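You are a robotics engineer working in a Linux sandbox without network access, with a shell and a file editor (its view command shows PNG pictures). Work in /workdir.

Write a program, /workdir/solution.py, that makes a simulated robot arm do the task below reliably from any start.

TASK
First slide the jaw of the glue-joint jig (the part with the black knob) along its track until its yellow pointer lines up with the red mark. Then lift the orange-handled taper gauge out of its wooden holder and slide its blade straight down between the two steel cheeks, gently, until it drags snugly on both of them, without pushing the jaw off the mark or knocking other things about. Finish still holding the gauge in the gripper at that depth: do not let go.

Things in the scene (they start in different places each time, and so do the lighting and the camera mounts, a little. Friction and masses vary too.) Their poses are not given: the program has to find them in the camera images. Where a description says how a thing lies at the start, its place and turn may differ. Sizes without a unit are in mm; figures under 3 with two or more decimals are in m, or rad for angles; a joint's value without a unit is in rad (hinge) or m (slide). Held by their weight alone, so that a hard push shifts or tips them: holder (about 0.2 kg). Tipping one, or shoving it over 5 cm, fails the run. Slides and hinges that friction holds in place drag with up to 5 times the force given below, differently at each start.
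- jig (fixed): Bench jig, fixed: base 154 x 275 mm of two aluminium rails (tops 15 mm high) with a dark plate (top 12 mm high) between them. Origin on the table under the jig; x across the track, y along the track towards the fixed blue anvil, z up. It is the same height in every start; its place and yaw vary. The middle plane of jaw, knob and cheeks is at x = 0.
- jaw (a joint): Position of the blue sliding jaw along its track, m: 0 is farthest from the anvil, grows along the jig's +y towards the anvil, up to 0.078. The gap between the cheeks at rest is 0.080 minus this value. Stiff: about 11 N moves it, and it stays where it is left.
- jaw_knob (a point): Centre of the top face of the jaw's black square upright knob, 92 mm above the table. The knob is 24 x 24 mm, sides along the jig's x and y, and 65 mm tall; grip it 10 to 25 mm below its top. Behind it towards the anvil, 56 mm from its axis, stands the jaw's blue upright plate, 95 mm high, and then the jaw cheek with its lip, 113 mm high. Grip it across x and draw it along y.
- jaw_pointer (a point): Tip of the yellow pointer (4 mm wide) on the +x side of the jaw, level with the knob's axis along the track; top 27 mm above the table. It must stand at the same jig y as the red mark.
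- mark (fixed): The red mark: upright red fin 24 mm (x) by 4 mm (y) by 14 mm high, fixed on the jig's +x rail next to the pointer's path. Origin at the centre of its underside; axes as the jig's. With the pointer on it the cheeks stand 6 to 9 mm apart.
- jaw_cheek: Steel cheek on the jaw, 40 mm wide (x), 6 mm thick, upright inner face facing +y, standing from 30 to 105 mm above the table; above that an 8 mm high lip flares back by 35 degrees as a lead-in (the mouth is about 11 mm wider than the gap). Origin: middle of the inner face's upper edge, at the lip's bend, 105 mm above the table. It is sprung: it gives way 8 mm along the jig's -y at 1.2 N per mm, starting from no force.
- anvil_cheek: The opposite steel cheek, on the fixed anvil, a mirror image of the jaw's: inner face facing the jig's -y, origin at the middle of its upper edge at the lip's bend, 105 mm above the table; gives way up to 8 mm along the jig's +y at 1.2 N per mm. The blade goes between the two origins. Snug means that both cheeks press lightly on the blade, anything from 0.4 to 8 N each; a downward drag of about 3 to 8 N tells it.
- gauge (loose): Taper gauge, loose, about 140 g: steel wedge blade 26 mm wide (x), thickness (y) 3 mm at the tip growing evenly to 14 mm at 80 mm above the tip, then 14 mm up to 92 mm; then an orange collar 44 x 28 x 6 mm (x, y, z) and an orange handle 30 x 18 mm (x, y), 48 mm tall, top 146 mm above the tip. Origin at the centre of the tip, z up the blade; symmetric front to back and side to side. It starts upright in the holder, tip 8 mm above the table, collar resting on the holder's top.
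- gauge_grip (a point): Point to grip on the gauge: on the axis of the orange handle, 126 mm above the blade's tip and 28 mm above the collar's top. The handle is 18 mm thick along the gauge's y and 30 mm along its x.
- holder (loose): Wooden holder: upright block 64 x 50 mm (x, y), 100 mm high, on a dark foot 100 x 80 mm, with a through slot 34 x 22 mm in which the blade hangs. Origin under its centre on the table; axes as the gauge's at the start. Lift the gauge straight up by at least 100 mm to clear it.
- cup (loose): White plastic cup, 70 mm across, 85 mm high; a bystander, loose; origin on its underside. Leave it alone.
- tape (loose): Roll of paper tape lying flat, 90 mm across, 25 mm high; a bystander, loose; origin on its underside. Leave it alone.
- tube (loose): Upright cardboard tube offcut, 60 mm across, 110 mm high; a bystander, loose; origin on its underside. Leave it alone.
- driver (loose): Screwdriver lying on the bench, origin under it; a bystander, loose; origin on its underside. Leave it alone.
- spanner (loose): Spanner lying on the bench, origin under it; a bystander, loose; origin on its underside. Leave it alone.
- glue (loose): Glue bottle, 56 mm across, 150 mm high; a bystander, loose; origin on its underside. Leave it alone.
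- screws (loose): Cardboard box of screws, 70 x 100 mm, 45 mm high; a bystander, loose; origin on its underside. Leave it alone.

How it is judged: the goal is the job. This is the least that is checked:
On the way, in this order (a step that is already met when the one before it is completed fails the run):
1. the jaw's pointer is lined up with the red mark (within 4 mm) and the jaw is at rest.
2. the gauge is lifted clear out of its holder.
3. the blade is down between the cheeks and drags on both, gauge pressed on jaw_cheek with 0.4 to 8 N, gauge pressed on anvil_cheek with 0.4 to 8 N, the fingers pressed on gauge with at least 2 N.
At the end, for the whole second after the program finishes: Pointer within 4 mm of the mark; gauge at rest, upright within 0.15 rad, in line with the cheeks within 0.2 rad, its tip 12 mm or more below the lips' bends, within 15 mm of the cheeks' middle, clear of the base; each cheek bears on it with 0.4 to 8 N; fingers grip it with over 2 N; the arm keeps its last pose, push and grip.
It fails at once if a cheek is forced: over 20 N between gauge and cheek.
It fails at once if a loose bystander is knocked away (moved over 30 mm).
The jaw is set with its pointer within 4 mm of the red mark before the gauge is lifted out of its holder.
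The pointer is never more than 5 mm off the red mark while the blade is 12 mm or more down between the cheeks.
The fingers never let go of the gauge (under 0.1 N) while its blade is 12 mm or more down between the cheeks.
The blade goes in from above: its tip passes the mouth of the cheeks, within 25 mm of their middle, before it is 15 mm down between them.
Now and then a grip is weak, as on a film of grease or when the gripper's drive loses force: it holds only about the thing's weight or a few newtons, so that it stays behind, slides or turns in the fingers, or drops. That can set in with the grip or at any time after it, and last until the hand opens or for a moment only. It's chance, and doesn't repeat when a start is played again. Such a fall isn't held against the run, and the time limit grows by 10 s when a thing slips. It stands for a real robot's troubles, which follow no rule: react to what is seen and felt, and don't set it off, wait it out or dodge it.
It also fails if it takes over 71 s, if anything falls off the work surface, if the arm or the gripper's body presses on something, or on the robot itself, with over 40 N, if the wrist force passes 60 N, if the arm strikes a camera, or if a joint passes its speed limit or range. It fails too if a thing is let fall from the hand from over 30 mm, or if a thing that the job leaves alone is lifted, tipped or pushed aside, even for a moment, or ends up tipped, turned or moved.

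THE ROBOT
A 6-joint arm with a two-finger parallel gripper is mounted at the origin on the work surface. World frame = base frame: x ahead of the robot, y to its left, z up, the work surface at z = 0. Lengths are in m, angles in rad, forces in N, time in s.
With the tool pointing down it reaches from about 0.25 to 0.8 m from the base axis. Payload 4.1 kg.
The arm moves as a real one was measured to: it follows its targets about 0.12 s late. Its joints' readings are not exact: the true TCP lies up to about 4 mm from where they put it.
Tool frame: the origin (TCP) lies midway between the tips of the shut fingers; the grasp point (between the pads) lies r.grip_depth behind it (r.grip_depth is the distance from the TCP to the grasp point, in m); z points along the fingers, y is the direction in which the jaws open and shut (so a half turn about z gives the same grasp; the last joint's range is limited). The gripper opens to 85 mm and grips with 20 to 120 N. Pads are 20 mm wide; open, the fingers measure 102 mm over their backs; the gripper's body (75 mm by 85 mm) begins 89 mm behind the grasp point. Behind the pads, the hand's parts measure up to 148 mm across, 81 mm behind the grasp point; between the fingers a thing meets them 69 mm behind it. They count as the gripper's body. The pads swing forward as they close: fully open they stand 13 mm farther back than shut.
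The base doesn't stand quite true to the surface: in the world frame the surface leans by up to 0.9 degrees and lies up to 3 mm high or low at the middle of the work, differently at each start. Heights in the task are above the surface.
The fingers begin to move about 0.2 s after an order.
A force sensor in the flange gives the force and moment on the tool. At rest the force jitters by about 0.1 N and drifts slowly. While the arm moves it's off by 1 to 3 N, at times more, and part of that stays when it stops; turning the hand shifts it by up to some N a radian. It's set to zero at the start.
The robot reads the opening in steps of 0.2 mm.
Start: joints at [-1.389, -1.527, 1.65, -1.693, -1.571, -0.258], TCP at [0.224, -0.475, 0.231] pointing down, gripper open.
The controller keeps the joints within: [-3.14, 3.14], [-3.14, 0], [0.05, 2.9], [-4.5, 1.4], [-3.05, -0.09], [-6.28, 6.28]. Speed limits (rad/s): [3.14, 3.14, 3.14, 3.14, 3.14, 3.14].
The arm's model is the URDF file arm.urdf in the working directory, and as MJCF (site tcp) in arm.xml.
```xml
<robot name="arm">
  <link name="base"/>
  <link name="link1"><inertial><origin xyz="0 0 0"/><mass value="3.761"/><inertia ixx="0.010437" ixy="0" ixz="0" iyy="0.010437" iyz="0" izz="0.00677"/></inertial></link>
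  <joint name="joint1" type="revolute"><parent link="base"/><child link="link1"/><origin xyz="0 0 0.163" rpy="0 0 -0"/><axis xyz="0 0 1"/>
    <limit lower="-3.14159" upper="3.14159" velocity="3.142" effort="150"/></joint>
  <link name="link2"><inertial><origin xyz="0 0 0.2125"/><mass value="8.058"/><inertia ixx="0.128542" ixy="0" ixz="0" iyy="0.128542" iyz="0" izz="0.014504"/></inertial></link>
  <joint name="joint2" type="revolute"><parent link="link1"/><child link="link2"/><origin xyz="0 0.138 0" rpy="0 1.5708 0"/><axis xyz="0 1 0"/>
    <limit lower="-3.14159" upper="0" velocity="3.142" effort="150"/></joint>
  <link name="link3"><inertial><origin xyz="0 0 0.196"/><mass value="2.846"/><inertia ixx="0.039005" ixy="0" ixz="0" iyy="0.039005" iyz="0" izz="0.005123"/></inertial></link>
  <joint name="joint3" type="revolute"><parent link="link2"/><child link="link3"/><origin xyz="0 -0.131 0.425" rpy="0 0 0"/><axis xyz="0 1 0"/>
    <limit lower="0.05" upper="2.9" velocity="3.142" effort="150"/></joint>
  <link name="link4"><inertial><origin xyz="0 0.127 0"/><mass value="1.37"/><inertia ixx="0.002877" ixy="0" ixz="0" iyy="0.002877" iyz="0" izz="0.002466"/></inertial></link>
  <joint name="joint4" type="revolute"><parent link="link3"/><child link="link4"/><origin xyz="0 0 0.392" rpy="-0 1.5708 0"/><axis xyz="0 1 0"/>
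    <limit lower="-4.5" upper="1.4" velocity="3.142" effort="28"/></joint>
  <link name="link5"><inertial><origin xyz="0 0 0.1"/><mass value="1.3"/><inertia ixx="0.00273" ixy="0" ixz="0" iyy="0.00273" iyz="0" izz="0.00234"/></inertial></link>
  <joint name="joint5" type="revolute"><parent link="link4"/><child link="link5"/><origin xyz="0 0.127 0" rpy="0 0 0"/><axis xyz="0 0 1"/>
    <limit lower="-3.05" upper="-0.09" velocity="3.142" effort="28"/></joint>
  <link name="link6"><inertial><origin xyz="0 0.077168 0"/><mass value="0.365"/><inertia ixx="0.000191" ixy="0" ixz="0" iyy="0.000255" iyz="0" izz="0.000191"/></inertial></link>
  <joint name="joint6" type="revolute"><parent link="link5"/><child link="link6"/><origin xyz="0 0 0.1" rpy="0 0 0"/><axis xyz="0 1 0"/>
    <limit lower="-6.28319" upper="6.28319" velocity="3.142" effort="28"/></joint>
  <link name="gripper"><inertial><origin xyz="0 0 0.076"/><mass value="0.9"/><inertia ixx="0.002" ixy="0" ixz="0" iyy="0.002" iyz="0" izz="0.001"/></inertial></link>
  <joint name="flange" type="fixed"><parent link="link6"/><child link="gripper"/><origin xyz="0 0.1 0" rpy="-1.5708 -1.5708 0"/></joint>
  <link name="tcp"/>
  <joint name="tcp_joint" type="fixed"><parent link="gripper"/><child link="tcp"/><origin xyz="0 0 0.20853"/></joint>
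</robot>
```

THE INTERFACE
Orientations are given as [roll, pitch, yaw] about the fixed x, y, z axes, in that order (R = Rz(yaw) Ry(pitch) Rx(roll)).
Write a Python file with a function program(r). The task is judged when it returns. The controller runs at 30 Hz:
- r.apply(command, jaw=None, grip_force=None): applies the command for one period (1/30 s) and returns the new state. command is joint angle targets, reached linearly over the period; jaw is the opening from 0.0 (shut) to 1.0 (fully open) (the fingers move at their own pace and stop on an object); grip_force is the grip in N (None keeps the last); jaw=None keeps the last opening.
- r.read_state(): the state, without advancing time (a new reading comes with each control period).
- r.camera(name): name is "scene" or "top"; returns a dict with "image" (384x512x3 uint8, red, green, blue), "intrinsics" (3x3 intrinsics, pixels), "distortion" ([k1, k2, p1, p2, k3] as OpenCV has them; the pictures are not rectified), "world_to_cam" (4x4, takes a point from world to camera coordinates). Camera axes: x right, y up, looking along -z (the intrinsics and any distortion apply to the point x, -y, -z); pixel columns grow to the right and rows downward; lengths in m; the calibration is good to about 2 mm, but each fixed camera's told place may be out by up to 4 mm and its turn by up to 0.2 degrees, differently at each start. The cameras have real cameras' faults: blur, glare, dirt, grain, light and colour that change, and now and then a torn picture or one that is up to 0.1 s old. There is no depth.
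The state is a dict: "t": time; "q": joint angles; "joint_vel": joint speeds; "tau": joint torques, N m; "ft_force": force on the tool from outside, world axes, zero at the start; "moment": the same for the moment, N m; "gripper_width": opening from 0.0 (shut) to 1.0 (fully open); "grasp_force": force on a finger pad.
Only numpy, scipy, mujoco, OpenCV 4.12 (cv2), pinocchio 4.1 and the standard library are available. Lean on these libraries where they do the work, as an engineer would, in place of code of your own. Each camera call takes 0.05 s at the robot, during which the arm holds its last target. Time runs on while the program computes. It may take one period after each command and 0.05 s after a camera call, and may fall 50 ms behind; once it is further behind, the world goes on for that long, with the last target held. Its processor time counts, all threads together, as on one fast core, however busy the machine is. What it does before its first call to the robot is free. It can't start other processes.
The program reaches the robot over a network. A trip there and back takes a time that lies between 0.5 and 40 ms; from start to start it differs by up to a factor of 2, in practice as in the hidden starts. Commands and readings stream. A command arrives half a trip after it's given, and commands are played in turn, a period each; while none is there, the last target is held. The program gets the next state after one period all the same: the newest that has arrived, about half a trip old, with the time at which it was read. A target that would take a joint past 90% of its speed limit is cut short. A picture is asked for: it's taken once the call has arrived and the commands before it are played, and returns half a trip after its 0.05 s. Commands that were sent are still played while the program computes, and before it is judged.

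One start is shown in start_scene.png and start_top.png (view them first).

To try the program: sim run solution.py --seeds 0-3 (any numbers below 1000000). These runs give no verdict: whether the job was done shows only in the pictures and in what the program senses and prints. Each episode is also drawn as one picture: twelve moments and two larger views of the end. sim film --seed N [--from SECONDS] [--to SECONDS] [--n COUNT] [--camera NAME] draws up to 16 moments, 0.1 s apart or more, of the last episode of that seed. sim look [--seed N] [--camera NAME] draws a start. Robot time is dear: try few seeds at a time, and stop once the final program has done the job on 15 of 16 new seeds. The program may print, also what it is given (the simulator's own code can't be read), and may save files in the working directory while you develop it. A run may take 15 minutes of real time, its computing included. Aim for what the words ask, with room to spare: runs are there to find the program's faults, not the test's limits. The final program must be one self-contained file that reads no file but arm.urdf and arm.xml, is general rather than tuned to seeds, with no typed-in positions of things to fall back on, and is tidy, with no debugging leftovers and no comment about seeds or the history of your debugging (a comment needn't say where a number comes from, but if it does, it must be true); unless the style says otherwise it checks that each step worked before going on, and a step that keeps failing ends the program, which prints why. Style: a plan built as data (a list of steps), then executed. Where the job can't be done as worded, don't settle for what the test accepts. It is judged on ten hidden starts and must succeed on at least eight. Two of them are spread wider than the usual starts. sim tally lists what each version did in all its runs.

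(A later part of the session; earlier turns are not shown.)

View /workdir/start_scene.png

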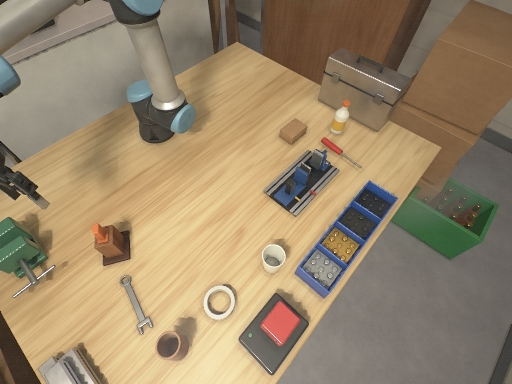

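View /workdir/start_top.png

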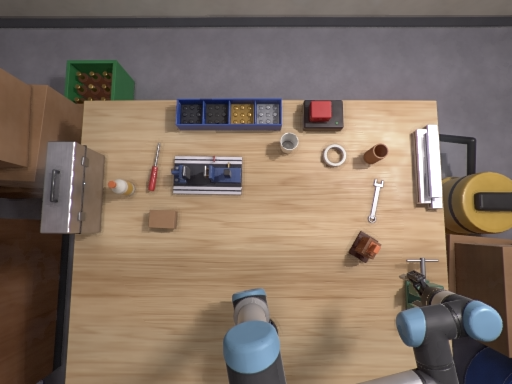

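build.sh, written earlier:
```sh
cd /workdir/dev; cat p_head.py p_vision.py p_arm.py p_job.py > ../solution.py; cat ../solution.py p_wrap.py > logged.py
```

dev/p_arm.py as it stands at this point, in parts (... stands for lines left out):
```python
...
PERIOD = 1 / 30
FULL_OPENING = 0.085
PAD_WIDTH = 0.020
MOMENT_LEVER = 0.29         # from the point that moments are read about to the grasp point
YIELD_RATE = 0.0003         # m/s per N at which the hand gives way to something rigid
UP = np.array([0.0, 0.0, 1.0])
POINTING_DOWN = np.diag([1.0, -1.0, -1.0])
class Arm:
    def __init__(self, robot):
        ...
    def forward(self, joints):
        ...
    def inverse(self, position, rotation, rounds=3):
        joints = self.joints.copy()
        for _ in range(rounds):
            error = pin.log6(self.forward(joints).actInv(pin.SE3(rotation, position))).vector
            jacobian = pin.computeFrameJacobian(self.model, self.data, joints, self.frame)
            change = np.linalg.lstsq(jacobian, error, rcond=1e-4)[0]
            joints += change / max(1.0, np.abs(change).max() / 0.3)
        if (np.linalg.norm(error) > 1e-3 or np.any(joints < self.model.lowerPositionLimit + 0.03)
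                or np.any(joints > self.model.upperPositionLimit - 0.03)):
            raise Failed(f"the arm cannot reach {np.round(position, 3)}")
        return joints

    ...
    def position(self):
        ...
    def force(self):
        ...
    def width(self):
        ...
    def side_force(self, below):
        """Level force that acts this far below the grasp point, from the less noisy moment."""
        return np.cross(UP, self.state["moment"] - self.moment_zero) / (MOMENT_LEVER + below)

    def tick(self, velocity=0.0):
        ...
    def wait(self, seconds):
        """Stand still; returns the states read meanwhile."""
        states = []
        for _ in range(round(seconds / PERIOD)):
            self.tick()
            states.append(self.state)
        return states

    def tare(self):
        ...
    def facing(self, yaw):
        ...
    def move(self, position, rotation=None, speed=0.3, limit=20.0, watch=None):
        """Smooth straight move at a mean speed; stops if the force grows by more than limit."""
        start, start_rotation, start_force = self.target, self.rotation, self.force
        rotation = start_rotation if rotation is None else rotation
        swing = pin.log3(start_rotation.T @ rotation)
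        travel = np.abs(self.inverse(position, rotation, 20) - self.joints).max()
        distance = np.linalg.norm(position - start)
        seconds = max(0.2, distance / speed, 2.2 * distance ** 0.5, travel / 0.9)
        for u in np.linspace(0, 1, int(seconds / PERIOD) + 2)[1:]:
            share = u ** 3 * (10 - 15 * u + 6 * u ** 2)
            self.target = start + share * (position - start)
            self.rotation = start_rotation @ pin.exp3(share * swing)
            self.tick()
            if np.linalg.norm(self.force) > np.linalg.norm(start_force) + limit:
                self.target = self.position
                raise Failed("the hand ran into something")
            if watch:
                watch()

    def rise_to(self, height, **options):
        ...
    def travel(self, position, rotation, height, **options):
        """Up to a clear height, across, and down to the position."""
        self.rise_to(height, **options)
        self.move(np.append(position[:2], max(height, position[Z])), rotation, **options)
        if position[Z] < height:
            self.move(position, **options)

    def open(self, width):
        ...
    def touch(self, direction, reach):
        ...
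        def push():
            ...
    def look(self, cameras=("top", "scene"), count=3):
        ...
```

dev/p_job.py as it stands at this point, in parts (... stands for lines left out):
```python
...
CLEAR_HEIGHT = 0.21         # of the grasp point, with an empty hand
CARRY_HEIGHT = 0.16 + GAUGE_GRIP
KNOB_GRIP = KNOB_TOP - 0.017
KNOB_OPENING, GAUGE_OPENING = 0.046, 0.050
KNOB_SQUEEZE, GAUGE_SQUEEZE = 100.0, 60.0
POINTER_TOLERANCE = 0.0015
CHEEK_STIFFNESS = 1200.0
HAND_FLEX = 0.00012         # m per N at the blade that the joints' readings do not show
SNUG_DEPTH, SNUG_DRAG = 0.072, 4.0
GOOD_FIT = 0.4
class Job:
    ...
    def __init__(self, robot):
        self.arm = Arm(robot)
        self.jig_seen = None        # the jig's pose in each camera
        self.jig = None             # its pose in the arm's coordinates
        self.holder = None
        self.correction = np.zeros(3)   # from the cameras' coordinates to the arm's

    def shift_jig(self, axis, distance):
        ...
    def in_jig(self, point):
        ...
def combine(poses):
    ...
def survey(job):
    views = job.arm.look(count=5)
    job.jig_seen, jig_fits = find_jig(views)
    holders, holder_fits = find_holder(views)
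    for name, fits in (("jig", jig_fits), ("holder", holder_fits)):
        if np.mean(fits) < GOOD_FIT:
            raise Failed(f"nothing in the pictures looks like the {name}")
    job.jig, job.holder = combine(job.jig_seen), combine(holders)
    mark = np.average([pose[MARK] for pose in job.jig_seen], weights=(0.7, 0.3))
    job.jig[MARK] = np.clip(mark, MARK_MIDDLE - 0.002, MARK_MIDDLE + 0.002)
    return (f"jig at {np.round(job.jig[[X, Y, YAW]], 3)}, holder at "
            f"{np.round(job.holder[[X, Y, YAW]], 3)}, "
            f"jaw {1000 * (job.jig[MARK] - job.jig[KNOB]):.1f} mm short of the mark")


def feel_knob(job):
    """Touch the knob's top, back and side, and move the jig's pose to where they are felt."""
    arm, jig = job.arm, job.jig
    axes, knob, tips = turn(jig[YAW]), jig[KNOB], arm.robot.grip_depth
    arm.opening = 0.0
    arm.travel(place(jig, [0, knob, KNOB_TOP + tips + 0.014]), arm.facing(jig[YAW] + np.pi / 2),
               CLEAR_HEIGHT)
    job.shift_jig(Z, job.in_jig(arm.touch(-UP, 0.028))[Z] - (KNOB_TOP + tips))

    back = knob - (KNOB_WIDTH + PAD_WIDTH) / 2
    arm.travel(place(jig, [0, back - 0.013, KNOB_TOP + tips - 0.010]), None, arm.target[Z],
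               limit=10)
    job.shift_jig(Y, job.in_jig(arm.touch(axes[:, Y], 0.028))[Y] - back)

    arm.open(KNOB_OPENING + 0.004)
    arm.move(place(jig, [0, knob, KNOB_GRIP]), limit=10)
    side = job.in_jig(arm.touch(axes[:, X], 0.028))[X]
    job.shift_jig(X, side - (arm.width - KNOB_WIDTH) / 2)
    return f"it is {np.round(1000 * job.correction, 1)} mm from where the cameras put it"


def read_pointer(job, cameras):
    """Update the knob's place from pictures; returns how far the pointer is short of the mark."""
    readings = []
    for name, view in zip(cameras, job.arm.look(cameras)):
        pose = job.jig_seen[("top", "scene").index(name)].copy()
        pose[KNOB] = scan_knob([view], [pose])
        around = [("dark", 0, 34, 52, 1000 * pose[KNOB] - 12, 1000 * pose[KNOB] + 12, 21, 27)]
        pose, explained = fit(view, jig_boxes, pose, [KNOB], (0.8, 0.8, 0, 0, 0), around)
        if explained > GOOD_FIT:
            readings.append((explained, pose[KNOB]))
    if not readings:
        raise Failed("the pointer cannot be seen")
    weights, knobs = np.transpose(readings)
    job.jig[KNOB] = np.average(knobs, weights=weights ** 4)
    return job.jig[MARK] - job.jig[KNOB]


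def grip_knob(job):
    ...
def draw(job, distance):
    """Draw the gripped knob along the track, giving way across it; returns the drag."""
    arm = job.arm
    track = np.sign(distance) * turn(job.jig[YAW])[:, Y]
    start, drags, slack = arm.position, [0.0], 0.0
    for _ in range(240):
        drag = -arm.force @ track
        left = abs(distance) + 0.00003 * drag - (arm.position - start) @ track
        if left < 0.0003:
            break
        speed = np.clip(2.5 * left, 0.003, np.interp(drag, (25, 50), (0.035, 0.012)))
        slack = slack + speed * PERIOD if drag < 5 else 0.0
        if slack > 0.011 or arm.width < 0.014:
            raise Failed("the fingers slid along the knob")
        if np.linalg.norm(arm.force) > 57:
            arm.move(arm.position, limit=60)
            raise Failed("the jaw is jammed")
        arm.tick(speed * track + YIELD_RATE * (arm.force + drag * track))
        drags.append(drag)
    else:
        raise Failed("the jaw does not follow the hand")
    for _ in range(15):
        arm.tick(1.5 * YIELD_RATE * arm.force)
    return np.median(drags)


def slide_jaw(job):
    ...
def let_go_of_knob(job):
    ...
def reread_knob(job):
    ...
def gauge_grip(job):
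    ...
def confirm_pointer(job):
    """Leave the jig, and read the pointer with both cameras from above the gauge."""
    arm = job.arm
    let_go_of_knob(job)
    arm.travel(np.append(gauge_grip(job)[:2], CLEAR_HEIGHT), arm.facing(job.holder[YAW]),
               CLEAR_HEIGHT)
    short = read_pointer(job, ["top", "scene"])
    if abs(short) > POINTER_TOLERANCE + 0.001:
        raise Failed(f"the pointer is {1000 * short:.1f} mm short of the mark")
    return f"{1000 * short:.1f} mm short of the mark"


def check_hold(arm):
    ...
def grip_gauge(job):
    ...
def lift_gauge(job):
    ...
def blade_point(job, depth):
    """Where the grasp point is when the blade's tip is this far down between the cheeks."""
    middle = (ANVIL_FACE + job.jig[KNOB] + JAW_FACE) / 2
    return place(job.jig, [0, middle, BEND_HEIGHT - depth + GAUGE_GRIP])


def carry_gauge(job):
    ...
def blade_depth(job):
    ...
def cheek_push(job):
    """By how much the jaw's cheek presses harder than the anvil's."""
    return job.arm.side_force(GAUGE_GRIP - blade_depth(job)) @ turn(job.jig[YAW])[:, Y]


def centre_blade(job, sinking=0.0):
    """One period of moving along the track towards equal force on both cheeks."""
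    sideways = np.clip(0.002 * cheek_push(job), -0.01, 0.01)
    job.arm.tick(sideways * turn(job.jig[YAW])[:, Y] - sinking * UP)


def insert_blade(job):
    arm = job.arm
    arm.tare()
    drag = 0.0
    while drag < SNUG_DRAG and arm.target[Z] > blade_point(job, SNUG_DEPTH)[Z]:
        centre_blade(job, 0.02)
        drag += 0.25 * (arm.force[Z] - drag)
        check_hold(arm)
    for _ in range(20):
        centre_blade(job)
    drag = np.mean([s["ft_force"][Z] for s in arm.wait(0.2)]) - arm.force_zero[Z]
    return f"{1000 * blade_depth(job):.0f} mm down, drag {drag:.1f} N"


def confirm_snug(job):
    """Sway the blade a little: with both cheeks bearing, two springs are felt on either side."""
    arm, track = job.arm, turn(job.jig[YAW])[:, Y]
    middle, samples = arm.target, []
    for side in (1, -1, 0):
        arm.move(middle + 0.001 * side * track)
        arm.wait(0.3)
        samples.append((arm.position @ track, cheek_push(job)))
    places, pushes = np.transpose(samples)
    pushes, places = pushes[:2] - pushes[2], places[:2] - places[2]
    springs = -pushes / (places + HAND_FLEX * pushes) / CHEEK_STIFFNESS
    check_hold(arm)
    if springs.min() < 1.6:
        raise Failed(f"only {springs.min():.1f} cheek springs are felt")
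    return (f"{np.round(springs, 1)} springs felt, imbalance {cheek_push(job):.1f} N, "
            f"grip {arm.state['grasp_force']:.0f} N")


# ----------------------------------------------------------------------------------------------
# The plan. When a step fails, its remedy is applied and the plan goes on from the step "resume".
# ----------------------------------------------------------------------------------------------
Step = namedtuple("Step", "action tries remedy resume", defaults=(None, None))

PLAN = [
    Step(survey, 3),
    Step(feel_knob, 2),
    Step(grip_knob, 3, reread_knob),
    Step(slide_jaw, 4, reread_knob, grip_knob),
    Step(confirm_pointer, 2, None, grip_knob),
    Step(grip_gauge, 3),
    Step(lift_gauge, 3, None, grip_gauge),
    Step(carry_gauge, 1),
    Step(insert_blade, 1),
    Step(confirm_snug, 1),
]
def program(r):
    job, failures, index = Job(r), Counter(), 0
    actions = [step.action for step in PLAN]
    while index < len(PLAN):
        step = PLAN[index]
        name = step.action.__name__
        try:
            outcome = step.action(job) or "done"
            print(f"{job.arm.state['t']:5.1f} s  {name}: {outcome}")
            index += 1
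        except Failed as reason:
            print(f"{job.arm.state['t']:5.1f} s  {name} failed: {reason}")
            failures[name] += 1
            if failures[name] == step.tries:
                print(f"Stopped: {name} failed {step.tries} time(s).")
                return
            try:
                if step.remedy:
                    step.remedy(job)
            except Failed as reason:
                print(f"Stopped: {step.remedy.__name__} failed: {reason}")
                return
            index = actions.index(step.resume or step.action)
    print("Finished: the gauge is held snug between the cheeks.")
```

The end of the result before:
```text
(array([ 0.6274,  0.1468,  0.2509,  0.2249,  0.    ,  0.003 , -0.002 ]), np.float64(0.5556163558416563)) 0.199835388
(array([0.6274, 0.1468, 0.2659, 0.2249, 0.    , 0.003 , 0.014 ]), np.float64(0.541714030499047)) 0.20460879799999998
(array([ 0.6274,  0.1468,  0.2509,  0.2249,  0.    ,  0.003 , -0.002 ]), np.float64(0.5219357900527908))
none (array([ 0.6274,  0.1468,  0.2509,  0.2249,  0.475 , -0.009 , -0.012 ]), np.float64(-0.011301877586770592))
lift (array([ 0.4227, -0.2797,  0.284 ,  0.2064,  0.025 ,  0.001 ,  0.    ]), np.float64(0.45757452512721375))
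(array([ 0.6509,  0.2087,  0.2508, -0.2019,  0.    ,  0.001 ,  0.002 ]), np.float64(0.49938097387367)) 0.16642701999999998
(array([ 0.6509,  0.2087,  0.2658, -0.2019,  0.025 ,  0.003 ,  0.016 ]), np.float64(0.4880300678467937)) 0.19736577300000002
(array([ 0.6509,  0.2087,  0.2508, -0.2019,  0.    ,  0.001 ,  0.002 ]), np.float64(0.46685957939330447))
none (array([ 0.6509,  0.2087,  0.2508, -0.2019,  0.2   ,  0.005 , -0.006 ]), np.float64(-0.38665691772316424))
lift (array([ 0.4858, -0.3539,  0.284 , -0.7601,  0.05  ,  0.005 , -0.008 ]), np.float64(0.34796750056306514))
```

```bash
cd /workdir/dev; cat > p_arm.py <<'E'
# ----------------------------------------------------------------------------------------------
# The arm, commanded by the pose of its grasp point.
# ----------------------------------------------------------------------------------------------
PERIOD = 1 / 30
FULL_OPENING, PAD_WIDTH, LIGHTEST_GRIP = 0.085, 0.020, 20.0
MOMENT_LEVER = 0.29         # from the point that moments are read about to the grasp point
YIELD_RATE = 0.0003         # m/s per N at which the hand gives way to something rigid
TOUCH_FORCE = 3.5
CAMERAS = ("top", "scene")
UP = np.array([0.0, 0.0, 1.0])
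POINTING_DOWN = np.diag([1.0, -1.0, -1.0])


class Arm:
    def __init__(self, robot):
        self.robot = robot
        self.model = pin.buildModelFromUrdf("arm.urdf")
        tcp = self.model.frames[self.model.getFrameId("tcp")]
        grasp = tcp.placement * pin.SE3(np.eye(3), np.array([0, 0, -robot.grip_depth]))
        self.frame = self.model.addFrame(
            pin.Frame("grasp", tcp.parentJoint, grasp, pin.FrameType.OP_FRAME))
        self.data = self.model.createData()
        self.state = robot.read_state()
        self.joints = np.array(self.state["q"])
        self.home = self.forward(self.joints)
        self.target, self.rotation = self.home.translation.copy(), self.home.rotation.copy()
        self.opening, self.squeeze = FULL_OPENING, LIGHTEST_GRIP
        self.force_zero, self.moment_zero = np.zeros(3), np.zeros(3)

    def forward(self, joints):
        pin.framesForwardKinematics(self.model, self.data, np.asarray(joints))
        return self.data.oMf[self.frame].copy()

    def inverse(self, position, rotation, rounds=3):
        joints = self.joints.copy()
        for _ in range(rounds):
            error = pin.log6(self.forward(joints).actInv(pin.SE3(rotation, position))).vector
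            jacobian = pin.computeFrameJacobian(self.model, self.data, joints, self.frame)
            change = np.linalg.lstsq(jacobian, error, rcond=1e-4)[0]
            joints += change / max(1.0, np.abs(change).max() / 0.3)
        if (np.linalg.norm(error) > 1e-3 or np.any(joints < self.model.lowerPositionLimit + 0.1)
                or np.any(joints > self.model.upperPositionLimit - 0.1)):
            raise Failed(f"the arm cannot reach {np.round(position, 3)}")
        return joints

    @property
    def position(self):
        return self.forward(self.state["q"]).translation

    @property
    def force(self):
        return self.state["ft_force"] - self.force_zero

    @property
    def width(self):
        return self.state["gripper_width"] * FULL_OPENING

    @property
    def grip(self):
        return self.state["grasp_force"]

    def side_force(self, below):
        """Level force that acts this far below the grasp point, from the less noisy moment."""
        return np.cross(UP, self.state["moment"] - self.moment_zero) / (MOMENT_LEVER + below)

    def tick(self, velocity=0.0):
        target = self.target + PERIOD * np.asarray(velocity)
        self.joints, self.target = self.inverse(target, self.rotation), target
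        self.state = self.robot.apply(self.joints, jaw=self.opening / FULL_OPENING,
                                      grip_force=self.squeeze)

    def wait(self, seconds):
        """Stand still; returns the states read meanwhile."""
        states = []
        for _ in range(round(seconds / PERIOD)):
            self.tick()
            states.append(self.state)
        return states

    def tare(self):
        states = self.wait(0.4)[-6:]
        self.force_zero = np.mean([s["ft_force"] for s in states], axis=0)
        self.moment_zero = np.mean([s["moment"] for s in states], axis=0)

    def facing(self, yaw):
        """Pointing down with the tool's x along the yaw, whichever way round is nearer."""
        options = [turn(yaw + half_turn) @ POINTING_DOWN for half_turn in (0, np.pi)]
        return max(options, key=lambda rotation: np.trace(rotation.T @ self.rotation))

    def move(self, position, rotation=None, speed=0.3, limit=20.0, watch=None):
        """Smooth straight move at a mean speed; a jump of the force beyond the limit stops it."""
        start, start_rotation, usual_force = self.target, self.rotation, self.force
        rotation = start_rotation if rotation is None else rotation
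        swing = pin.log3(start_rotation.T @ rotation)
        joint_travel = np.abs(self.inverse(position, rotation, 25) - self.joints).max()
        distance = np.linalg.norm(position - start)
        seconds = max(0.2, distance / speed, 2.2 * distance ** 0.5, joint_travel / 0.9)
        for u in np.linspace(0, 1, int(seconds / PERIOD) + 2)[1:]:
            share = u ** 3 * (10 - 15 * u + 6 * u ** 2)
            self.target = start + share * (position - start)
            self.rotation = start_rotation @ pin.exp3(share * swing)
            self.tick()
            usual_force = usual_force + 0.05 * (self.force - usual_force)
            if np.linalg.norm(self.force - usual_force) > limit:
                self.target = self.position
                raise Failed("the hand ran into something")
            if watch:
                watch()

    def back_off(self, offset):
        """Leave a contact at once, then end up at this offset from where the hand was."""
        self.target = self.position
        self.move(self.target + offset, limit=np.inf)

    def rise_to(self, height, **options):
        if self.target[Z] < height - 0.001:
            self.move(np.append(self.target[:2], height), **options)

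    def travel(self, position, rotation, height, **options):
        """Up to a clear height, across, and down to the position."""
        self.rise_to(height, **options)
        self.move(np.append(position[:2], max(height, position[Z])), rotation, **options)
        if position[Z] < height:
            self.move(position, **options)

    def touch(self, direction, reach):
        """Creep along a direction; returns where the grasp point was at contact, or None."""
        level = abs(direction[Z]) < 0.5

        def pressing():
            force = 2 * self.side_force(self.robot.grip_depth) if level else self.force
            return -force @ direction > TOUCH_FORCE

        self.tare()
        start = self.target
        while (self.target - start) @ direction < reach:
            self.tick((0.011 if level else 0.008) * direction)
            if pressing():
                contact = self.position
                self.wait(0.1)
                if pressing():
                    self.back_off(-0.005 * direction)
                    return contact
        return None

    def open(self, width):
        self.opening, self.squeeze = width, LIGHTEST_GRIP
        for _ in range(45):
            self.tick()
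            if abs(self.width - width) < 0.003:
                return
        raise Failed("the fingers do not reach their opening")

    def close_on(self, thickness, squeeze, yielding=0.0):
        """Meet a thing of this thickness slowly, then build up the grip."""
        for self.opening in np.linspace(thickness + 0.010, thickness - 0.006, 18):
            self.tick(yielding * self.force)
        self.opening = 0.0
        for self.squeeze in np.interp(np.linspace(-0.5, 1.5, 22), (0, 1), (LIGHTEST_GRIP, squeeze)):
            self.tick(yielding * self.force)
        if not -0.007 < self.width - thickness < 0.003:
            raise Failed(f"the fingers stand {1000 * self.width:.0f} mm apart, "
                         f"not {1000 * thickness:.0f}")
        if self.grip < 0.5 * squeeze:
            raise Failed(f"the grip is only {self.grip:.0f} N")

    def look(self, cameras=CAMERAS, count=3):
        views = [View([self.robot.camera(name) for _ in range(count)]) for name in cameras]
        self.tick()
        return views


E
cat > p_job.py <<'E'
# ----------------------------------------------------------------------------------------------
# What is known of the scene, and finding it out.
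# ----------------------------------------------------------------------------------------------
CLEAR_HEIGHT = 0.21         # of the grasp point, with an empty hand
CARRY_HEIGHT = 0.16 + GAUGE_GRIP
GOOD_FIT = 0.4


class Job:
    def __init__(self, robot):
        self.arm = Arm(robot)
        self.first_views = None
        self.jig_seen = None            # the jig's pose in each camera
        self.holder_seen = None
        self.jig = None                 # the jig's pose in the arm's coordinates
        self.correction = np.zeros(3)   # from the cameras' coordinates to the arm's
        self.gauge_is = "standing"      # or "held", "lost", "lying"
        self.gauge = None               # pose of its grip point while it stands or lies
        self.hang = np.zeros(3)         # from the grasp point to the held gauge's grip point
        self.weak_periods = 0
        self.depth_wanted = SNUG_DEPTH

    def shift_jig(self, axis, distance):
        change = distance * turn(self.jig[YAW])[:, axis]
        self.jig[:3] += change
        self.correction += change

    def in_jig(self, point):
        return (point - self.jig[:3]) @ turn(self.jig[YAW])

    def for_arm(self, pose, rise=0.0):
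        """A pose from the cameras in the arm's coordinates, raised by rise.

        The bench leans and its height is felt only at the jig, so half of that part is applied.
        """
        return pose + make_pose(self.correction * (1, 1, 0.5) + rise * UP, 0)

    def holder_grip(self):
        return self.for_arm(self.holder_seen, GAUGE_REST + GAUGE_GRIP)


def combine(name, poses, fits):
    """One pose from those of the cameras that see the thing well."""
    poses = np.array([pose for pose, explained in zip(poses, fits) if explained > GOOD_FIT])
    if len(poses) == 0:
        raise Failed(f"nothing in the pictures looks like the {name}")
    if np.ptp(poses[:, :2], axis=0).max() > 0.025:
        raise Failed(f"the cameras disagree about the {name}")
    return poses.mean(0)


def survey(job):
    job.first_views = job.arm.look(count=5)
    job.jig_seen, fits = find_jig(job.first_views)
    job.jig = combine("jig", job.jig_seen, fits)
    mark = np.average([pose[MARK] for pose in job.jig_seen], weights=np.power(fits, 4) * (2, 1))
    job.jig[MARK] = np.clip(mark, MARK_MIDDLE - 0.002, MARK_MIDDLE + 0.002)
    job.holder_seen = combine("holder", *find_holder(job.first_views))
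    return (f"jig at {np.round(job.jig[[X, Y, YAW]], 3)}, "
            f"holder at {np.round(job.holder_seen[[X, Y, YAW]], 3)}, {pointer_report(job)}")


# ----------------------------------------------------------------------------------------------
# Setting the jaw.
# ----------------------------------------------------------------------------------------------
KNOB_GRIP = KNOB_TOP - 0.017
KNOB_OPENING, KNOB_SQUEEZE = 0.050, 100.0
POINTER_AIM, POINTER_TOLERANCE = 0.001, 0.0025
KNOB_FLEX = 0.00003         # m per N at the knob that the joints' readings do not show


def feel_knob(job):
    """Touch the knob's top, back and side, and move the jig's pose to where they are felt."""
    arm, jig = job.arm, job.jig
    knob, tips = jig[KNOB], arm.robot.grip_depth

    def feel(axis, sign, expected):
        contact = arm.touch(sign * turn(jig[YAW])[:, axis], 0.028)
        if contact is None:
            raise Failed("nothing is felt where the cameras saw the knob")
        job.shift_jig(axis, job.in_jig(contact)[axis] - expected)

    arm.opening = 0.0
    arm.travel(place(jig, [0, knob, KNOB_TOP + tips + 0.013]), arm.facing(jig[YAW] + np.pi / 2),
               CLEAR_HEIGHT)
    feel(Z, -1, KNOB_TOP + tips)
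    back = knob - (KNOB_WIDTH + PAD_WIDTH) / 2
    arm.travel(place(jig, [0, back - 0.014, KNOB_TOP + tips - 0.010]), None, arm.target[Z])
    feel(Y, 1, back)
    arm.open(KNOB_OPENING)
    arm.move(place(jig, [0, knob, KNOB_GRIP]), limit=10)
    feel(X, 1, (arm.width - KNOB_WIDTH) / 2)
    return f"it is {np.round(1000 * job.correction, 1)} mm from where the cameras put it"


def pointer_short(job):
    return job.jig[MARK] - job.jig[KNOB]


def pointer_report(job):
    return f"pointer {-1000 * pointer_short(job):+.1f} mm from the mark"


def read_pointer(job, cameras=("scene",)):
    """Update the knob's place from pictures; returns whether the pointer could be seen."""
    knobs, fits = np.transpose([find_pointer(view, job.jig_seen[CAMERAS.index(name)])
                                for name, view in zip(cameras, job.arm.look(cameras))])
    if fits.max() > GOOD_FIT:
        job.jig[KNOB] = np.average(knobs, weights=(fits > GOOD_FIT) * fits ** 4)
    return fits.max() > GOOD_FIT


def grip_knob(job):
    arm, jig = job.arm, job.jig
    point = place(jig, [0, jig[KNOB], KNOB_GRIP])
    arm.open(KNOB_OPENING)
    if np.linalg.norm(arm.target - point) > 0.05:
        arm.travel(point, arm.facing(jig[YAW] + np.pi / 2), CLEAR_HEIGHT)
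    else:
        arm.move(point, limit=10)
    arm.tare()
    arm.close_on(KNOB_WIDTH, KNOB_SQUEEZE, YIELD_RATE)
    return f"{arm.grip:.0f} N"


def draw_knob(job):
    """Draw the gripped knob to the mark, giving way across the track; returns the drag."""
    arm, short = job.arm, pointer_short(job)
    track = np.sign(short) * turn(job.jig[YAW])[:, Y]
    start, first_knob, drags, slack = arm.position, job.jig[KNOB], [], 0.0
    for _ in range(round(10 / PERIOD)):
        drags.append(-arm.force @ track)
        drawn = (arm.position - start) @ track - KNOB_FLEX * drags[-1]
        job.jig[KNOB] = first_knob + np.sign(short) * drawn
        if drawn > abs(short) - 0.0003:
            break
        speed = np.clip(2.5 * (abs(short) - drawn), 0.003,
                        np.interp(drags[-1], (25, 50), (0.03, 0.01)))
        slack = slack + speed * PERIOD if drags[-1] < 5 else 0.0
        if slack > 0.011 or arm.width < KNOB_WIDTH - 0.010:
            raise Failed("the fingers slid along the knob")
        if np.linalg.norm(arm.force) > 57:
            arm.back_off(0.0)
            raise Failed("the jaw is jammed")
        arm.tick(speed * track + YIELD_RATE * (arm.force + drags[-1] * track))
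    else:
        raise Failed("the jaw does not follow the hand")
    for _ in range(15):
        arm.tick(1.3 * YIELD_RATE * arm.force)
    return np.median(drags)


def slide_jaw(job):
    drag = draw_knob(job)
    read_pointer(job)
    if POINTER_AIM < abs(pointer_short(job)) < 0.004:
        draw_knob(job)
        read_pointer(job)
    if abs(pointer_short(job)) > 1.5 * POINTER_AIM:
        raise Failed(pointer_report(job))
    return f"drag {drag:.0f} N, {pointer_report(job)}"


def let_go_of_knob(job):
    job.arm.open(KNOB_OPENING)
    read_pointer(job)


def confirm_pointer(job):
    """Leave the jig, and read the pointer with both cameras from above the gauge."""
    arm = job.arm
    job.gauge = job.holder_grip()
    arm.open(KNOB_OPENING)
    arm.travel(np.append(job.gauge[:2], CLEAR_HEIGHT), arm.facing(job.gauge[YAW]), CLEAR_HEIGHT)
    if not read_pointer(job, CAMERAS):
        go_home(job)
        if not read_pointer(job, CAMERAS):
            raise Failed("the pointer cannot be seen")
    if abs(pointer_short(job)) > POINTER_TOLERANCE:
        raise Failed(pointer_report(job))
    return pointer_report(job)


def go_home(job):
    """Back to the starting pose, which is out of both cameras' way."""
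    arm = job.arm
    arm.travel(arm.home.translation, arm.home.rotation, arm.home.translation[Z])


# ----------------------------------------------------------------------------------------------
# Taking the gauge and sliding it in.
# ----------------------------------------------------------------------------------------------
HANDLE_THICKNESS, HANDLE_WIDTH = 0.018, 0.030
GAUGE_OPENING, GAUGE_SQUEEZE = 0.050, 70.0
FEEBLE_GRIP = 4.0
SNUG_DEPTH, SNUG_DRAG = 0.074, 4.0
CHEEK_STIFFNESS = 1200.0
BLADE_FLEX = 0.00012        # m per N at the blade that the joints' readings do not show


def check_presence(job):
    if job.arm.width < HANDLE_THICKNESS / 2:
        job.gauge_is = "lost"
        raise Failed("the gauge has slipped out of the fingers")


def check_hold(job, least=FEEBLE_GRIP):
    check_presence(job)
    job.weak_periods = job.weak_periods + 1 if job.arm.grip < least else 0
    if job.weak_periods > 5:
        raise Failed(f"the grip has fallen to {job.arm.grip:.1f} N")


def grip_gauge(job):
    arm = job.arm
    arm.open(GAUGE_OPENING)
    above = np.linalg.norm(arm.target[:2] - job.gauge[:2]) < 0.005
    if not above:
        height = max(CLEAR_HEIGHT, job.gauge[Z] + 0.07)
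        arm.travel(np.append(job.gauge[:2], height), arm.facing(job.gauge[YAW]), height)
    arm.move(job.gauge[:3], arm.facing(job.gauge[YAW]), speed=0.08, limit=10)
    arm.wait(0.1)
    arm.close_on(HANDLE_THICKNESS, GAUGE_SQUEEZE)
    job.gauge_is, job.hang, job.weak_periods = "held", np.zeros(3), 0
    return f"{arm.grip:.0f} N"


def lift_gauge(job):
    job.arm.rise_to(CARRY_HEIGHT, speed=0.12, watch=lambda: check_hold(job, GAUGE_SQUEEZE / 2))


def blade_point(job, depth):
    """Where the grasp point is when the blade's tip is this far down between the cheeks."""
    middle = (ANVIL_FACE + job.jig[KNOB] + JAW_FACE) / 2
    return place(job.jig, [0, middle, BEND_HEIGHT - depth + GAUGE_GRIP]) - job.hang


def blade_depth(job):
    return blade_point(job, 0.0)[Z] - job.arm.position[Z]


def carry_gauge(job):
    above = np.append(blade_point(job, 0.0)[:2], CARRY_HEIGHT)
    job.arm.travel(above, job.arm.facing(job.jig[YAW]), CARRY_HEIGHT, speed=0.25,
                   watch=lambda: check_hold(job))


def aim_gauge(job):
    """See whether the gauge has slid or turned in the fingers, and move the hand to make up."""
    arm, scene = job.arm, CAMERAS.index("scene")
    axes = turn(job.jig[YAW])
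    arm.wait(0.2)
    for _ in range(3):
        point = arm.position + job.jig_seen[scene][:3] - job.jig[:3]
        pose, explained = find_held_gauge(arm.look(["scene"])[0], job.first_views[scene], point,
                                          job.jig[YAW])
        check_hold(job)
        if explained < 0.15:
            outcome = "not seen clearly, taken to sit as it was gripped"
            break
        job.hang = axes @ (pose[ASIDE], 0, -pose[BELOW])
        outcome = (f"it hangs {1000 * pose[ASIDE]:.0f} mm aside, {1000 * pose[BELOW]:.0f} mm low, "
                   f"tilted {pose[TILT]:.2f} rad (fit {explained:.2f})")
        if abs(pose[TILT]) < 0.06:
            break
        arm.move(arm.target, pin.exp3(-pose[TILT] * axes[:, Y]) @ arm.rotation)
        arm.wait(0.2)
    else:
        raise Failed("the gauge does not stay upright")
    arm.move(blade_point(job, -0.020), speed=0.06, watch=lambda: check_hold(job))
    arm.tare()
    job.depth_wanted = SNUG_DEPTH
    return outcome


def cheek_push(job):
    """By how much the jaw's cheek presses harder than the anvil's."""
    lever = GAUGE_GRIP - job.hang[Z] - blade_depth(job)
    return job.arm.side_force(lever) @ turn(job.jig[YAW])[:, Y]


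def centre_blade(job, sinking=0.0):
    """One period of moving along the track towards equal force on both cheeks."""
    sideways = np.clip(0.002 * cheek_push(job), -0.01, 0.01)
    job.arm.tick(sideways * turn(job.jig[YAW])[:, Y] - sinking * UP)
    check_hold(job)


def insert_blade(job):
    """Down until the blade drags or its taper is nearly used up, slowly at the collar's end."""
    arm, drag = job.arm, 0.0
    while arm.target[Z] > blade_point(job, job.depth_wanted)[Z]:
        centre_blade(job, np.interp(blade_depth(job), (0.0, 0.005, 0.05, 0.06),
                                    (0.012, 0.018, 0.018, 0.008)))
        drag += 0.3 * (arm.force[Z] - drag)
        if drag > SNUG_DRAG:
            arm.back_off(0.003 * UP)
            break
        if np.linalg.norm((arm.target - blade_point(job, 0.0))[:2]) > 0.008:
            raise Failed("the blade is being led past the cheeks")
    if blade_depth(job) < 0.02:
        raise Failed("the blade was stopped at the mouth")
    for _ in range(20):
        centre_blade(job)
    return f"{1000 * blade_depth(job):.0f} mm down, drag {drag:.1f} N"


def confirm_snug(job):
    """Sway the blade by 1 mm: only if both cheeks bear on it are two springs felt either way."""
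    arm, track = job.arm, turn(job.jig[YAW])[:, Y]
    middle, samples = arm.target, []
    for side in (1, -1, 0):
        arm.move(middle + 0.001 * side * track)
        arm.wait(0.3)
        samples.append((arm.position @ track, cheek_push(job)))
    check_presence(job)
    if arm.grip < FEEBLE_GRIP:
        raise Failed(f"the grip has fallen to {arm.grip:.1f} N")
    shifts, pushes = np.subtract(samples[:2], samples[2]).T
    springs = -pushes / (shifts + BLADE_FLEX * pushes) / CHEEK_STIFFNESS
    if springs.min() < 1.55:
        raise Failed(f"only {springs.min():.1f} cheek springs are felt")
    return (f"{np.round(springs, 1)} springs felt, the cheeks' forces differ by "
            f"{abs(cheek_push(job)):.1f} N, grip {arm.grip:.0f} N")


def aim_deeper(job):
    job.depth_wanted = blade_depth(job) + 0.008


def confirm_jaw_stayed(job):
    if not read_pointer(job):
        return "the pointer is hidden"
    if abs(pointer_short(job)) > 0.004:
        raise Failed(pointer_report(job))
    return pointer_report(job)


# ----------------------------------------------------------------------------------------------
# After a slip.
# ----------------------------------------------------------------------------------------------
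LEAN = np.pi / 4            # between the hand and a gauge that is picked up lying


def lower_into_holder(job):
    """Stand the held gauge, upright above the holder, in its slot and let go."""
    arm, rest = job.arm, job.holder_grip()
    home = rest[:3] - job.hang
    for aside in (0.0, 0.004, -0.004):
        point = home + aside * turn(rest[YAW])[:, X]
        mouth = point + (HOLDER_TOP - GAUGE_REST) * UP
        arm.travel(mouth + 0.010 * UP, None, mouth[Z] + 0.010, speed=0.08)
        if arm.touch(-UP, 0.020) is None:
            arm.move(point + 0.010 * UP, speed=0.06, limit=6)
            contact = arm.touch(-UP, 0.020)
            arm.move(arm.target if contact is None else contact + 0.001 * UP)
            arm.open(GAUGE_OPENING + 0.010)
            job.gauge_is, job.gauge = "standing", rest
            return
    raise Failed("the blade does not find the holder's slot")


def put_gauge_back(job):
    """If the gauge is still in the hand, return it to the holder to be gripped afresh."""
    arm, rest = job.arm, job.holder_grip()
    if job.gauge_is != "held":
        return
    try:
        if np.linalg.norm(arm.target[:2] - job.gauge[:2]) < 0.002:
            arm.move(job.gauge[:3], speed=0.08, limit=6, watch=lambda: check_presence(job))
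            job.gauge_is = "standing"
            arm.open(GAUGE_OPENING)
        else:
            swing = turn(rest[YAW] - job.jig[YAW])
            job.hang = swing @ job.hang
            arm.travel(np.append(rest[:2], CARRY_HEIGHT), swing @ arm.rotation, CARRY_HEIGHT,
                       speed=0.2, watch=lambda: check_presence(job))
            lower_into_holder(job)
    except Failed:
        arm.back_off(0.002 * UP)
        job.gauge_is = "lost"


def find_gauge(job):
    """Look where the gauge has got to: in the holder, between the cheeks or on the bench."""
    job.arm.open(GAUGE_OPENING)
    go_home(job)
    views = job.arm.look()
    start = [job.holder_seen] * len(views)
    holders, fits = zip(*(fit(view, empty_holder_boxes, best_shift(
        view, empty_holder_boxes(pose), pose, 5)[1], [X, Y, YAW]) for view, pose in zip(views, start)))
    handle = find_new_orange(views, job.first_views)
    cheeks = blade_point(job, 0.0) + job.hang
    if handle is None or np.linalg.norm(handle[:2] - job.holder_seen[:2]) < 0.03:
        job.holder_seen = combine("holder", *find_holder(views))
        job.gauge_is, job.gauge = "standing", job.holder_grip()
        return "in the holder"
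    if handle[Z] > BEND_HEIGHT and np.linalg.norm(handle[:2] - cheeks[:2]) < 0.025:
        x, _, z = job.in_jig(handle + job.correction)
        point = place(job.jig, [x, job.in_jig(cheeks)[Y], z + 0.005])
        job.gauge_is, job.gauge = "standing", make_pose(point, job.jig[YAW])
        return "between the cheeks"
    if handle[Z] > LYING_HEIGHT + 0.015:
        raise Failed(f"the gauge has fallen on top of something, at {np.round(handle, 3)}")
    job.holder_seen = combine("holder", holders, fits)
    job.gauge = job.for_arm(combine("gauge", *find_lying_gauge(views, handle)))
    job.gauge_is = "lying"
    return f"lying at {np.round(job.gauge[[X, Y, YAW]], 3)}"


def pick_up_gauge(job):
    """Grip the lying gauge's handle from the sides, with the hand leaning towards its end."""
    arm, gauge = job.arm, job.gauge
    across = turn(gauge[YAW])[:, Y]
    upright = arm.facing(gauge[YAW])
    arm.open(GAUGE_OPENING + 0.006)
    arm.travel(np.append(gauge[:2], CLEAR_HEIGHT), upright, CLEAR_HEIGHT)
    leaning = pin.exp3((LEAN + LYING_TILT) * across) @ upright
    arm.move(gauge[:3] + 0.06 * UP, leaning)
    arm.move(place(gauge, [0.004, 0, 0]) + 0.012 * UP, speed=0.06, limit=10)
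    bench = arm.touch(-UP, 0.03)
    if bench is None:
        raise Failed("the bench is not felt beside the gauge")
    arm.move(bench + 0.007 * UP)
    job.gauge_is = "lost"
    arm.close_on(HANDLE_WIDTH, GAUGE_SQUEEZE)
    job.gauge_is = "slanting"
    arm.rise_to(CARRY_HEIGHT, speed=0.15, watch=lambda: check_presence(job))
    arm.move(arm.target, upright, watch=lambda: check_presence(job))


def stand_gauge_up(job):
    """Turn the gauge upright and stand it in the holder, the hand leaning over from one side."""
    arm, rest = job.arm, job.holder_grip()
    yaw = min((rest[YAW] + np.pi / 2, rest[YAW] - np.pi / 2),
              key=lambda yaw: turn(yaw)[:2, X] @ -rest[:2])
    yaw = job.gauge[YAW] + (yaw - job.gauge[YAW] + np.pi) % (2 * np.pi) - np.pi
    above = np.append(rest[:2], CARRY_HEIGHT)
    arm.move(above, turn(yaw - job.gauge[YAW]) @ arm.rotation, watch=lambda: check_presence(job))
    arm.move(above, pin.exp3((LEAN - np.pi / 2) * turn(yaw)[:, Y]) @ arm.rotation,
             watch=lambda: check_presence(job))
    job.hang = turn(yaw) @ (0.005, 0, -0.005)
    lower_into_holder(job)
    arm.move(arm.target - 0.06 * arm.rotation[:, Z])
    arm.rise_to(CLEAR_HEIGHT)


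# ----------------------------------------------------------------------------------------------
# The plan. A step runs only if the gauge is in the state "only_if", when that is given. When it
# fails, its remedy is applied and the plan goes on from "resume", until its tries are used up.
# ----------------------------------------------------------------------------------------------
Step = namedtuple("Step", "action tries remedy resume only_if", defaults=(None, None, None))


def give_up_grip(job):
    job.gauge_is = "lost"


PLAN = [
    Step(survey, tries=3),
    Step(feel_knob, tries=2),
    Step(grip_knob, tries=3, remedy=let_go_of_knob),
    Step(slide_jaw, tries=4, remedy=let_go_of_knob, resume=grip_knob),
    Step(confirm_pointer, tries=2, resume=grip_knob),
    Step(find_gauge, tries=2, only_if="lost"),
    Step(pick_up_gauge, tries=2, remedy=give_up_grip, resume=find_gauge, only_if="lying"),
    Step(stand_gauge_up, tries=1, only_if="slanting"),
    Step(grip_gauge, tries=3, resume=find_gauge),
    Step(lift_gauge, tries=3, remedy=put_gauge_back, resume=find_gauge),
    Step(carry_gauge, tries=3, remedy=put_gauge_back, resume=find_gauge),
    Step(aim_gauge, tries=2, remedy=put_gauge_back, resume=find_gauge),
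    Step(insert_blade, tries=2, remedy=put_gauge_back, resume=find_gauge),
    Step(confirm_snug, tries=3, remedy=aim_deeper, resume=insert_blade),
    Step(confirm_jaw_stayed, tries=2),
]


def attempt(job, action):
    """Run one action and print how it went; returns whether it worked."""
    try:
        worked, outcome = True, action(job) or "done"
    except Failed as reason:
        worked, outcome = False, f"FAILED, {reason}"
    print(f"{job.arm.state['t']:5.1f} s  {action.__name__}: {outcome}")
    return worked


def program(r):
    job, failures, index = Job(r), Counter(), 0
    actions = [step.action for step in PLAN]
    while index < len(PLAN):
        step = PLAN[index]
        if step.only_if not in (None, job.gauge_is) or attempt(job, step.action):
            index += 1
            continue
        failures[step] += 1
        if failures[step] == step.tries or (step.remedy and not attempt(job, step.remedy)):
            print(f"Stopped: {step.action.__name__} does not work, for the reason above.")
            return
        index = actions.index(step.resume or step.action)
    print("Finished: the gauge is held snug between the cheeks.")
E
cat > inject.py <<'E'
# dev only: fault injection. usage: python inject.py name -> builds dev/inj.py
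import sys
F={
'tilt':'''
_gg=grip_gauge
def grip_gauge(job):
    arm=job.arm; f=arm.facing
    if not getattr(job,'done',0):
        job.done=1; R=pin.exp3(0.25*turn(job.gauge[YAW])[:,1])@f(job.gauge[YAW]); arm.facing=lambda y:R; job.gauge[Z]+=.016
    o=_gg(job); arm.facing=f; return o
''',
'drop':'''
_tick=Arm.tick; ST={'n':0}
def tick(self,velocity=0.0):
    import sys; f=sys._getframe(); names=set()
    while f: names.add(f.f_code.co_name); f=f.f_back
    keep=self.opening
    if 'WHERE' in names and ST['n']<WHEN+DUR:
        ST['n']+=1
        if ST['n']>WHEN: self.opening=OPEN
    _tick(self,velocity); self.opening=keep
Arm.tick=tick
''',
'weak':'''
_tick=Arm.tick; ST={'n':0,'weak':0}
def tick(self,velocity=0.0):
    import sys; f=sys._getframe(); names=set()
    while f: names.add(f.f_code.co_name); f=f.f_back
    if 'WHERE' in names:
        ST['n']+=1
        if ST['n']==WHEN: ST['weak']=1
    if self.opening>.03: ST['weak']=0
    _tick(self,velocity)
    if ST['weak']: self.state=dict(self.state,grasp_force=1.5)
Arm.tick=tick
'''}
s=open('/workdir/dev/logged.py').read(); code=F[sys.argv[1]]
for k,v in zip(('WHERE','WHEN','DUR','OPEN'),sys.argv[2:]): code=code.replace(k,v)
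s=s.replace('Step = namedtuple',code+'\nStep = namedtuple')
open('/workdir/dev/inj.py','w').write(s)
E
sh build.sh; cd ..; sim run dev/logged.py --seeds 12-15 | grep -v "printed\|drawn"
```

```text
seed 12: ran (41.33 s, 1.85 s of it while the program computed)
  peaks (forces smoothed over 0.04 s; joint_speed as a share of its limit): {'wrist_N': 18.3, 'joint_speed': 0.58}
      0.9 s  survey: jig at [0.56  0.257 6.121], holder at [ 0.564 -0.213  0.161], pointer -67.3 mm from the mark
     13.7 s  feel_knob: it is [-5.7  2.6  0.1] mm from where the cameras put it
     15.7 s  grip_knob: 99 N
     19.2 s  slide_jaw: drag 13 N, pointer +0.4 mm from the mark
     22.5 s  confirm_pointer: pointer +0.0 mm from the mark
     25.0 s  grip_gauge: 69 N
     26.3 s  lift_gauge: done
     28.4 s  carry_gauge: done
     30.1 s  aim_gauge: it hangs 3 mm aside, -6 mm low, tilted 0.00 rad (fit 0.42)
     37.8 s  insert_blade: 74 mm down, drag 2.2 N
     39.4 s  confirm_snug: [1.9 2.1] springs felt, the cheeks' forces differ by 0.0 N, grip 69 N
     39.7 s  confirm_jaw_stayed: pointer +0.4 mm from the mark
    Finished: the gauge is held snug between the cheeks.
    r_559_259
seed 13: ran (41.68 s, 2.42 s of it while the program computed)
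  peaks (forces smoothed over 0.04 s; joint_speed as a share of its limit): {'wrist_N': 16.37, 'joint_speed': 0.55}
      0.8 s  survey: jig at [ 0.601  0.25  -0.119], holder at [ 0.568 -0.192  0.621], pointer -72.6 mm from the mark
     14.1 s  feel_knob: it is [-2.9 -0.5  0.2] mm from where the cameras put it
     16.1 s  grip_knob: 99 N
     19.8 s  slide_jaw: drag 12 N, pointer -0.3 mm from the mark
     23.1 s  confirm_pointer: pointer -0.5 mm from the mark
     25.6 s  grip_gauge: 69 N
     26.8 s  lift_gauge: done
     28.9 s  carry_gauge: done
     30.5 s  aim_gauge: it hangs 3 mm aside, -2 mm low, tilted 0.00 rad (fit 0.44)
     38.1 s  insert_blade: 74 mm down, drag 2.0 N
     39.8 s  confirm_snug: [2.1 1.9] springs felt, the cheeks' forces differ by 0.0 N, grip 69 N
     40.0 s  confirm_jaw_stayed: pointer -0.6 mm from the mark
    Finished: the gauge is held snug between the cheeks.
    r_603_251
seed 14: ran (39.66 s, 2.12 s of it while the program computed)
  peaks (forces smoothed over 0.04 s; joint_speed as a share of its limit): {'wrist_N': 17.47, 'joint_speed': 0.52}
      0.8 s  survey: jig at [ 0.525 -0.027  0.182], holder at [ 0.539 -0.248  0.059], pointer -40.4 mm from the mark
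     13.3 s  feel_knob: it is [-0.6 -0.1  0.3] mm from where the cameras put it
     15.3 s  grip_knob: 99 N
     18.0 s  slide_jaw: drag 12 N, pointer -0.2 mm from the mark
     21.7 s  confirm_pointer: pointer -0.2 mm from the mark
     24.2 s  grip_gauge: 69 N
     25.5 s  lift_gauge: done
     26.7 s  carry_gauge: done
     28.4 s  aim_gauge: it hangs 1 mm aside, -4 mm low, tilted 0.00 rad (fit 0.29)
     36.0 s  insert_blade: 74 mm down, drag 1.5 N
     37.6 s  confirm_snug: [2.1 2. ] springs felt, the cheeks' forces differ by 0.1 N, grip 69 N
     37.9 s  confirm_jaw_stayed: pointer -0.3 mm from the mark
    Finished: the gauge is held snug between the cheeks.
    r_524_-26
seed 15: ran (40.27 s, 1.93 s of it while the program computed)
  peaks (forces smoothed over 0.04 s; joint_speed as a share of its limit): {'wrist_N': 18.69, 'joint_speed': 0.57}
      0.8 s  survey: jig at [ 0.589  0.103 -0.226], holder at [ 0.383 -0.186  0.3  ], pointer -57.0 mm from the mark
     13.7 s  feel_knob: it is [-2.3  1.2 -2.4] mm from where the cameras put it
     15.7 s  grip_knob: 100 N
     18.9 s  slide_jaw: drag 12 N, pointer -0.0 mm from the mark
     22.0 s  confirm_pointer: pointer +0.6 mm from the mark
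     24.5 s  grip_gauge: 69 N
     25.8 s  lift_gauge: done
     27.5 s  carry_gauge: done
     29.0 s  aim_gauge: it hangs 3 mm aside, 4 mm low, tilted 0.00 rad (fit 0.35)
     36.7 s  insert_blade: 74 mm down, drag 2.2 N
     38.3 s  confirm_snug: [2.1 1.9] springs felt, the cheeks' forces differ by 0.0 N, grip 69 N
     38.5 s  confirm_jaw_stayed: pointer +0.0 mm from the mark
    Finished: the gauge is held snug between the cheeks.
    r_588_103
4 run
```

```bash
cd /workdir/dev; sed -i 's/job.hang = axes @ (pose\[ASIDE\], 0, -pose\[BELOW\])/job.hang = axes @ (pose[ASIDE], 0, -max(pose[BELOW], 0))/' p_job.py; sh build.sh; cd ..
t(){ s=$1; shift; python dev/inject.py "$@"; cp dev/inj.py dev/inj_$s.py; echo "=== $*"; sim run dev/inj_$s.py --seeds $s | grep -v "printed\|survey\|feel_knob:\| run$"; }
t 16 tilt; t 17 drop slide_jaw 25 25 0.03; t 18 drop lift_gauge 10 10 0.03; t 19 drop carry_gauge 28 12 0.04
```

```text
=== tilt
seed 16: ran (42.23 s, 1.95 s of it while the program computed)
  peaks (forces smoothed over 0.04 s; joint_speed as a share of its limit): {'wrist_N': 15.72, 'joint_speed': 0.53}
     15.2 s  grip_knob: 99 N
     17.6 s  slide_jaw: drag 12 N, pointer -0.4 mm from the mark
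     20.5 s  confirm_pointer: pointer -0.5 mm from the mark
     22.8 s  grip_gauge: 69 N
     23.9 s  lift_gauge: done
     25.3 s  carry_gauge: done
     27.8 s  aim_gauge: it hangs 3 mm aside, 12 mm low, tilted 0.00 rad (fit 0.42)
     35.5 s  insert_blade: 74 mm down, drag 1.7 N
     37.0 s  confirm_snug: FAILED, only 1.5 cheek springs are felt
     37.0 s  aim_deeper: done
     38.8 s  insert_blade: 82 mm down, drag 1.3 N
     40.4 s  confirm_snug: [2.  1.6] springs felt, the cheeks' forces differ by 0.1 N, grip 69 N
     40.6 s  confirm_jaw_stayed: pointer -0.4 mm from the mark
    Finished: the gauge is held snug between the cheeks.
    r_606_43
seed 16 drawn, picture: /workdir/pics/film_75_16.png
=== drop slide_jaw 25 25 0.03
seed 17: ran (44.74 s, 1.33 s of it while the program computed)
  peaks (forces smoothed over 0.04 s; joint_speed as a share of its limit): {'wrist_N': 21.03, 'joint_speed': 0.52}
     14.9 s  grip_knob: 99 N
     17.6 s  slide_jaw: FAILED, pointer -18.3 mm from the mark
     18.4 s  let_go_of_knob: done
     20.5 s  grip_knob: 99 N
     22.4 s  slide_jaw: drag 13 N, pointer +0.1 mm from the mark
     25.8 s  confirm_pointer: pointer +0.7 mm from the mark
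     28.3 s  grip_gauge: 69 N
     29.6 s  lift_gauge: done
     31.9 s  carry_gauge: done
     33.5 s  aim_gauge: it hangs 1 mm aside, 0 mm low, tilted 0.00 rad (fit 0.50)
     41.1 s  insert_blade: 74 mm down, drag 2.1 N
     42.8 s  confirm_snug: [2.  1.8] springs felt, the cheeks' forces differ by 0.0 N, grip 69 N
     43.1 s  confirm_jaw_stayed: pointer +0.1 mm from the mark
    Finished: the gauge is held snug between the cheeks.
    r_595_97
seed 17 drawn, picture: /workdir/pics/film_76_17.png
=== drop lift_gauge 10 10 0.03
seed 18: ran (49.58 s, 2.61 s of it while the program computed)
  peaks (forces smoothed over 0.04 s; joint_speed as a share of its limit): {'wrist_N': 26.49, 'joint_speed': 0.55}
     15.2 s  grip_knob: 99 N
     18.0 s  slide_jaw: drag 12 N, pointer +0.4 mm from the mark
     21.2 s  confirm_pointer: pointer +0.1 mm from the mark
     23.7 s  grip_gauge: 69 N
     24.5 s  lift_gauge: FAILED, the grip has fallen to 0.0 N
     25.0 s  put_gauge_back: done
     29.3 s  find_gauge: in the holder
     33.5 s  grip_gauge: 69 N
     34.8 s  lift_gauge: done
     36.8 s  carry_gauge: done
     38.4 s  aim_gauge: it hangs 9 mm aside, -6 mm low, tilted 0.03 rad (fit 0.19)
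     46.1 s  insert_blade: 74 mm down, drag 1.6 N
     47.7 s  confirm_snug: [1.9 2. ] springs felt, the cheeks' forces differ by 0.0 N, grip 69 N
     48.0 s  confirm_jaw_stayed: pointer +0.4 mm from the mark
    Finished: the gauge is held snug between the cheeks.
    r_446_12
seed 18 drawn, picture: /workdir/pics/film_77_18.png
=== drop carry_gauge 28 12 0.04
seed 19: ran (56.87 s, 2.04 s of it while the program computed)
  peaks (forces smoothed over 0.04 s; joint_speed as a share of its limit): {'wrist_N': 27.53, 'joint_speed': 0.61}
     15.7 s  grip_knob: 99 N
     18.7 s  slide_jaw: drag 12 N, pointer +0.8 mm from the mark
     22.4 s  confirm_pointer: pointer +0.7 mm from the mark
     24.9 s  grip_gauge: 69 N
     26.2 s  lift_gauge: done
     27.6 s  carry_gauge: FAILED, the grip has fallen to 0.0 N
     28.2 s  put_gauge_back: done
     33.0 s  find_gauge: lying at [0.448 0.058 1.809]
     42.1 s  pick_up_gauge: done
     55.1 s  stand_gauge_up: FAILED, the blade does not find the holder's slot
    Stopped: stand_gauge_up does not work, for the reason above.
    r_470_213
seed 19 drawn, picture: /workdir/pics/film_78_19.png
```

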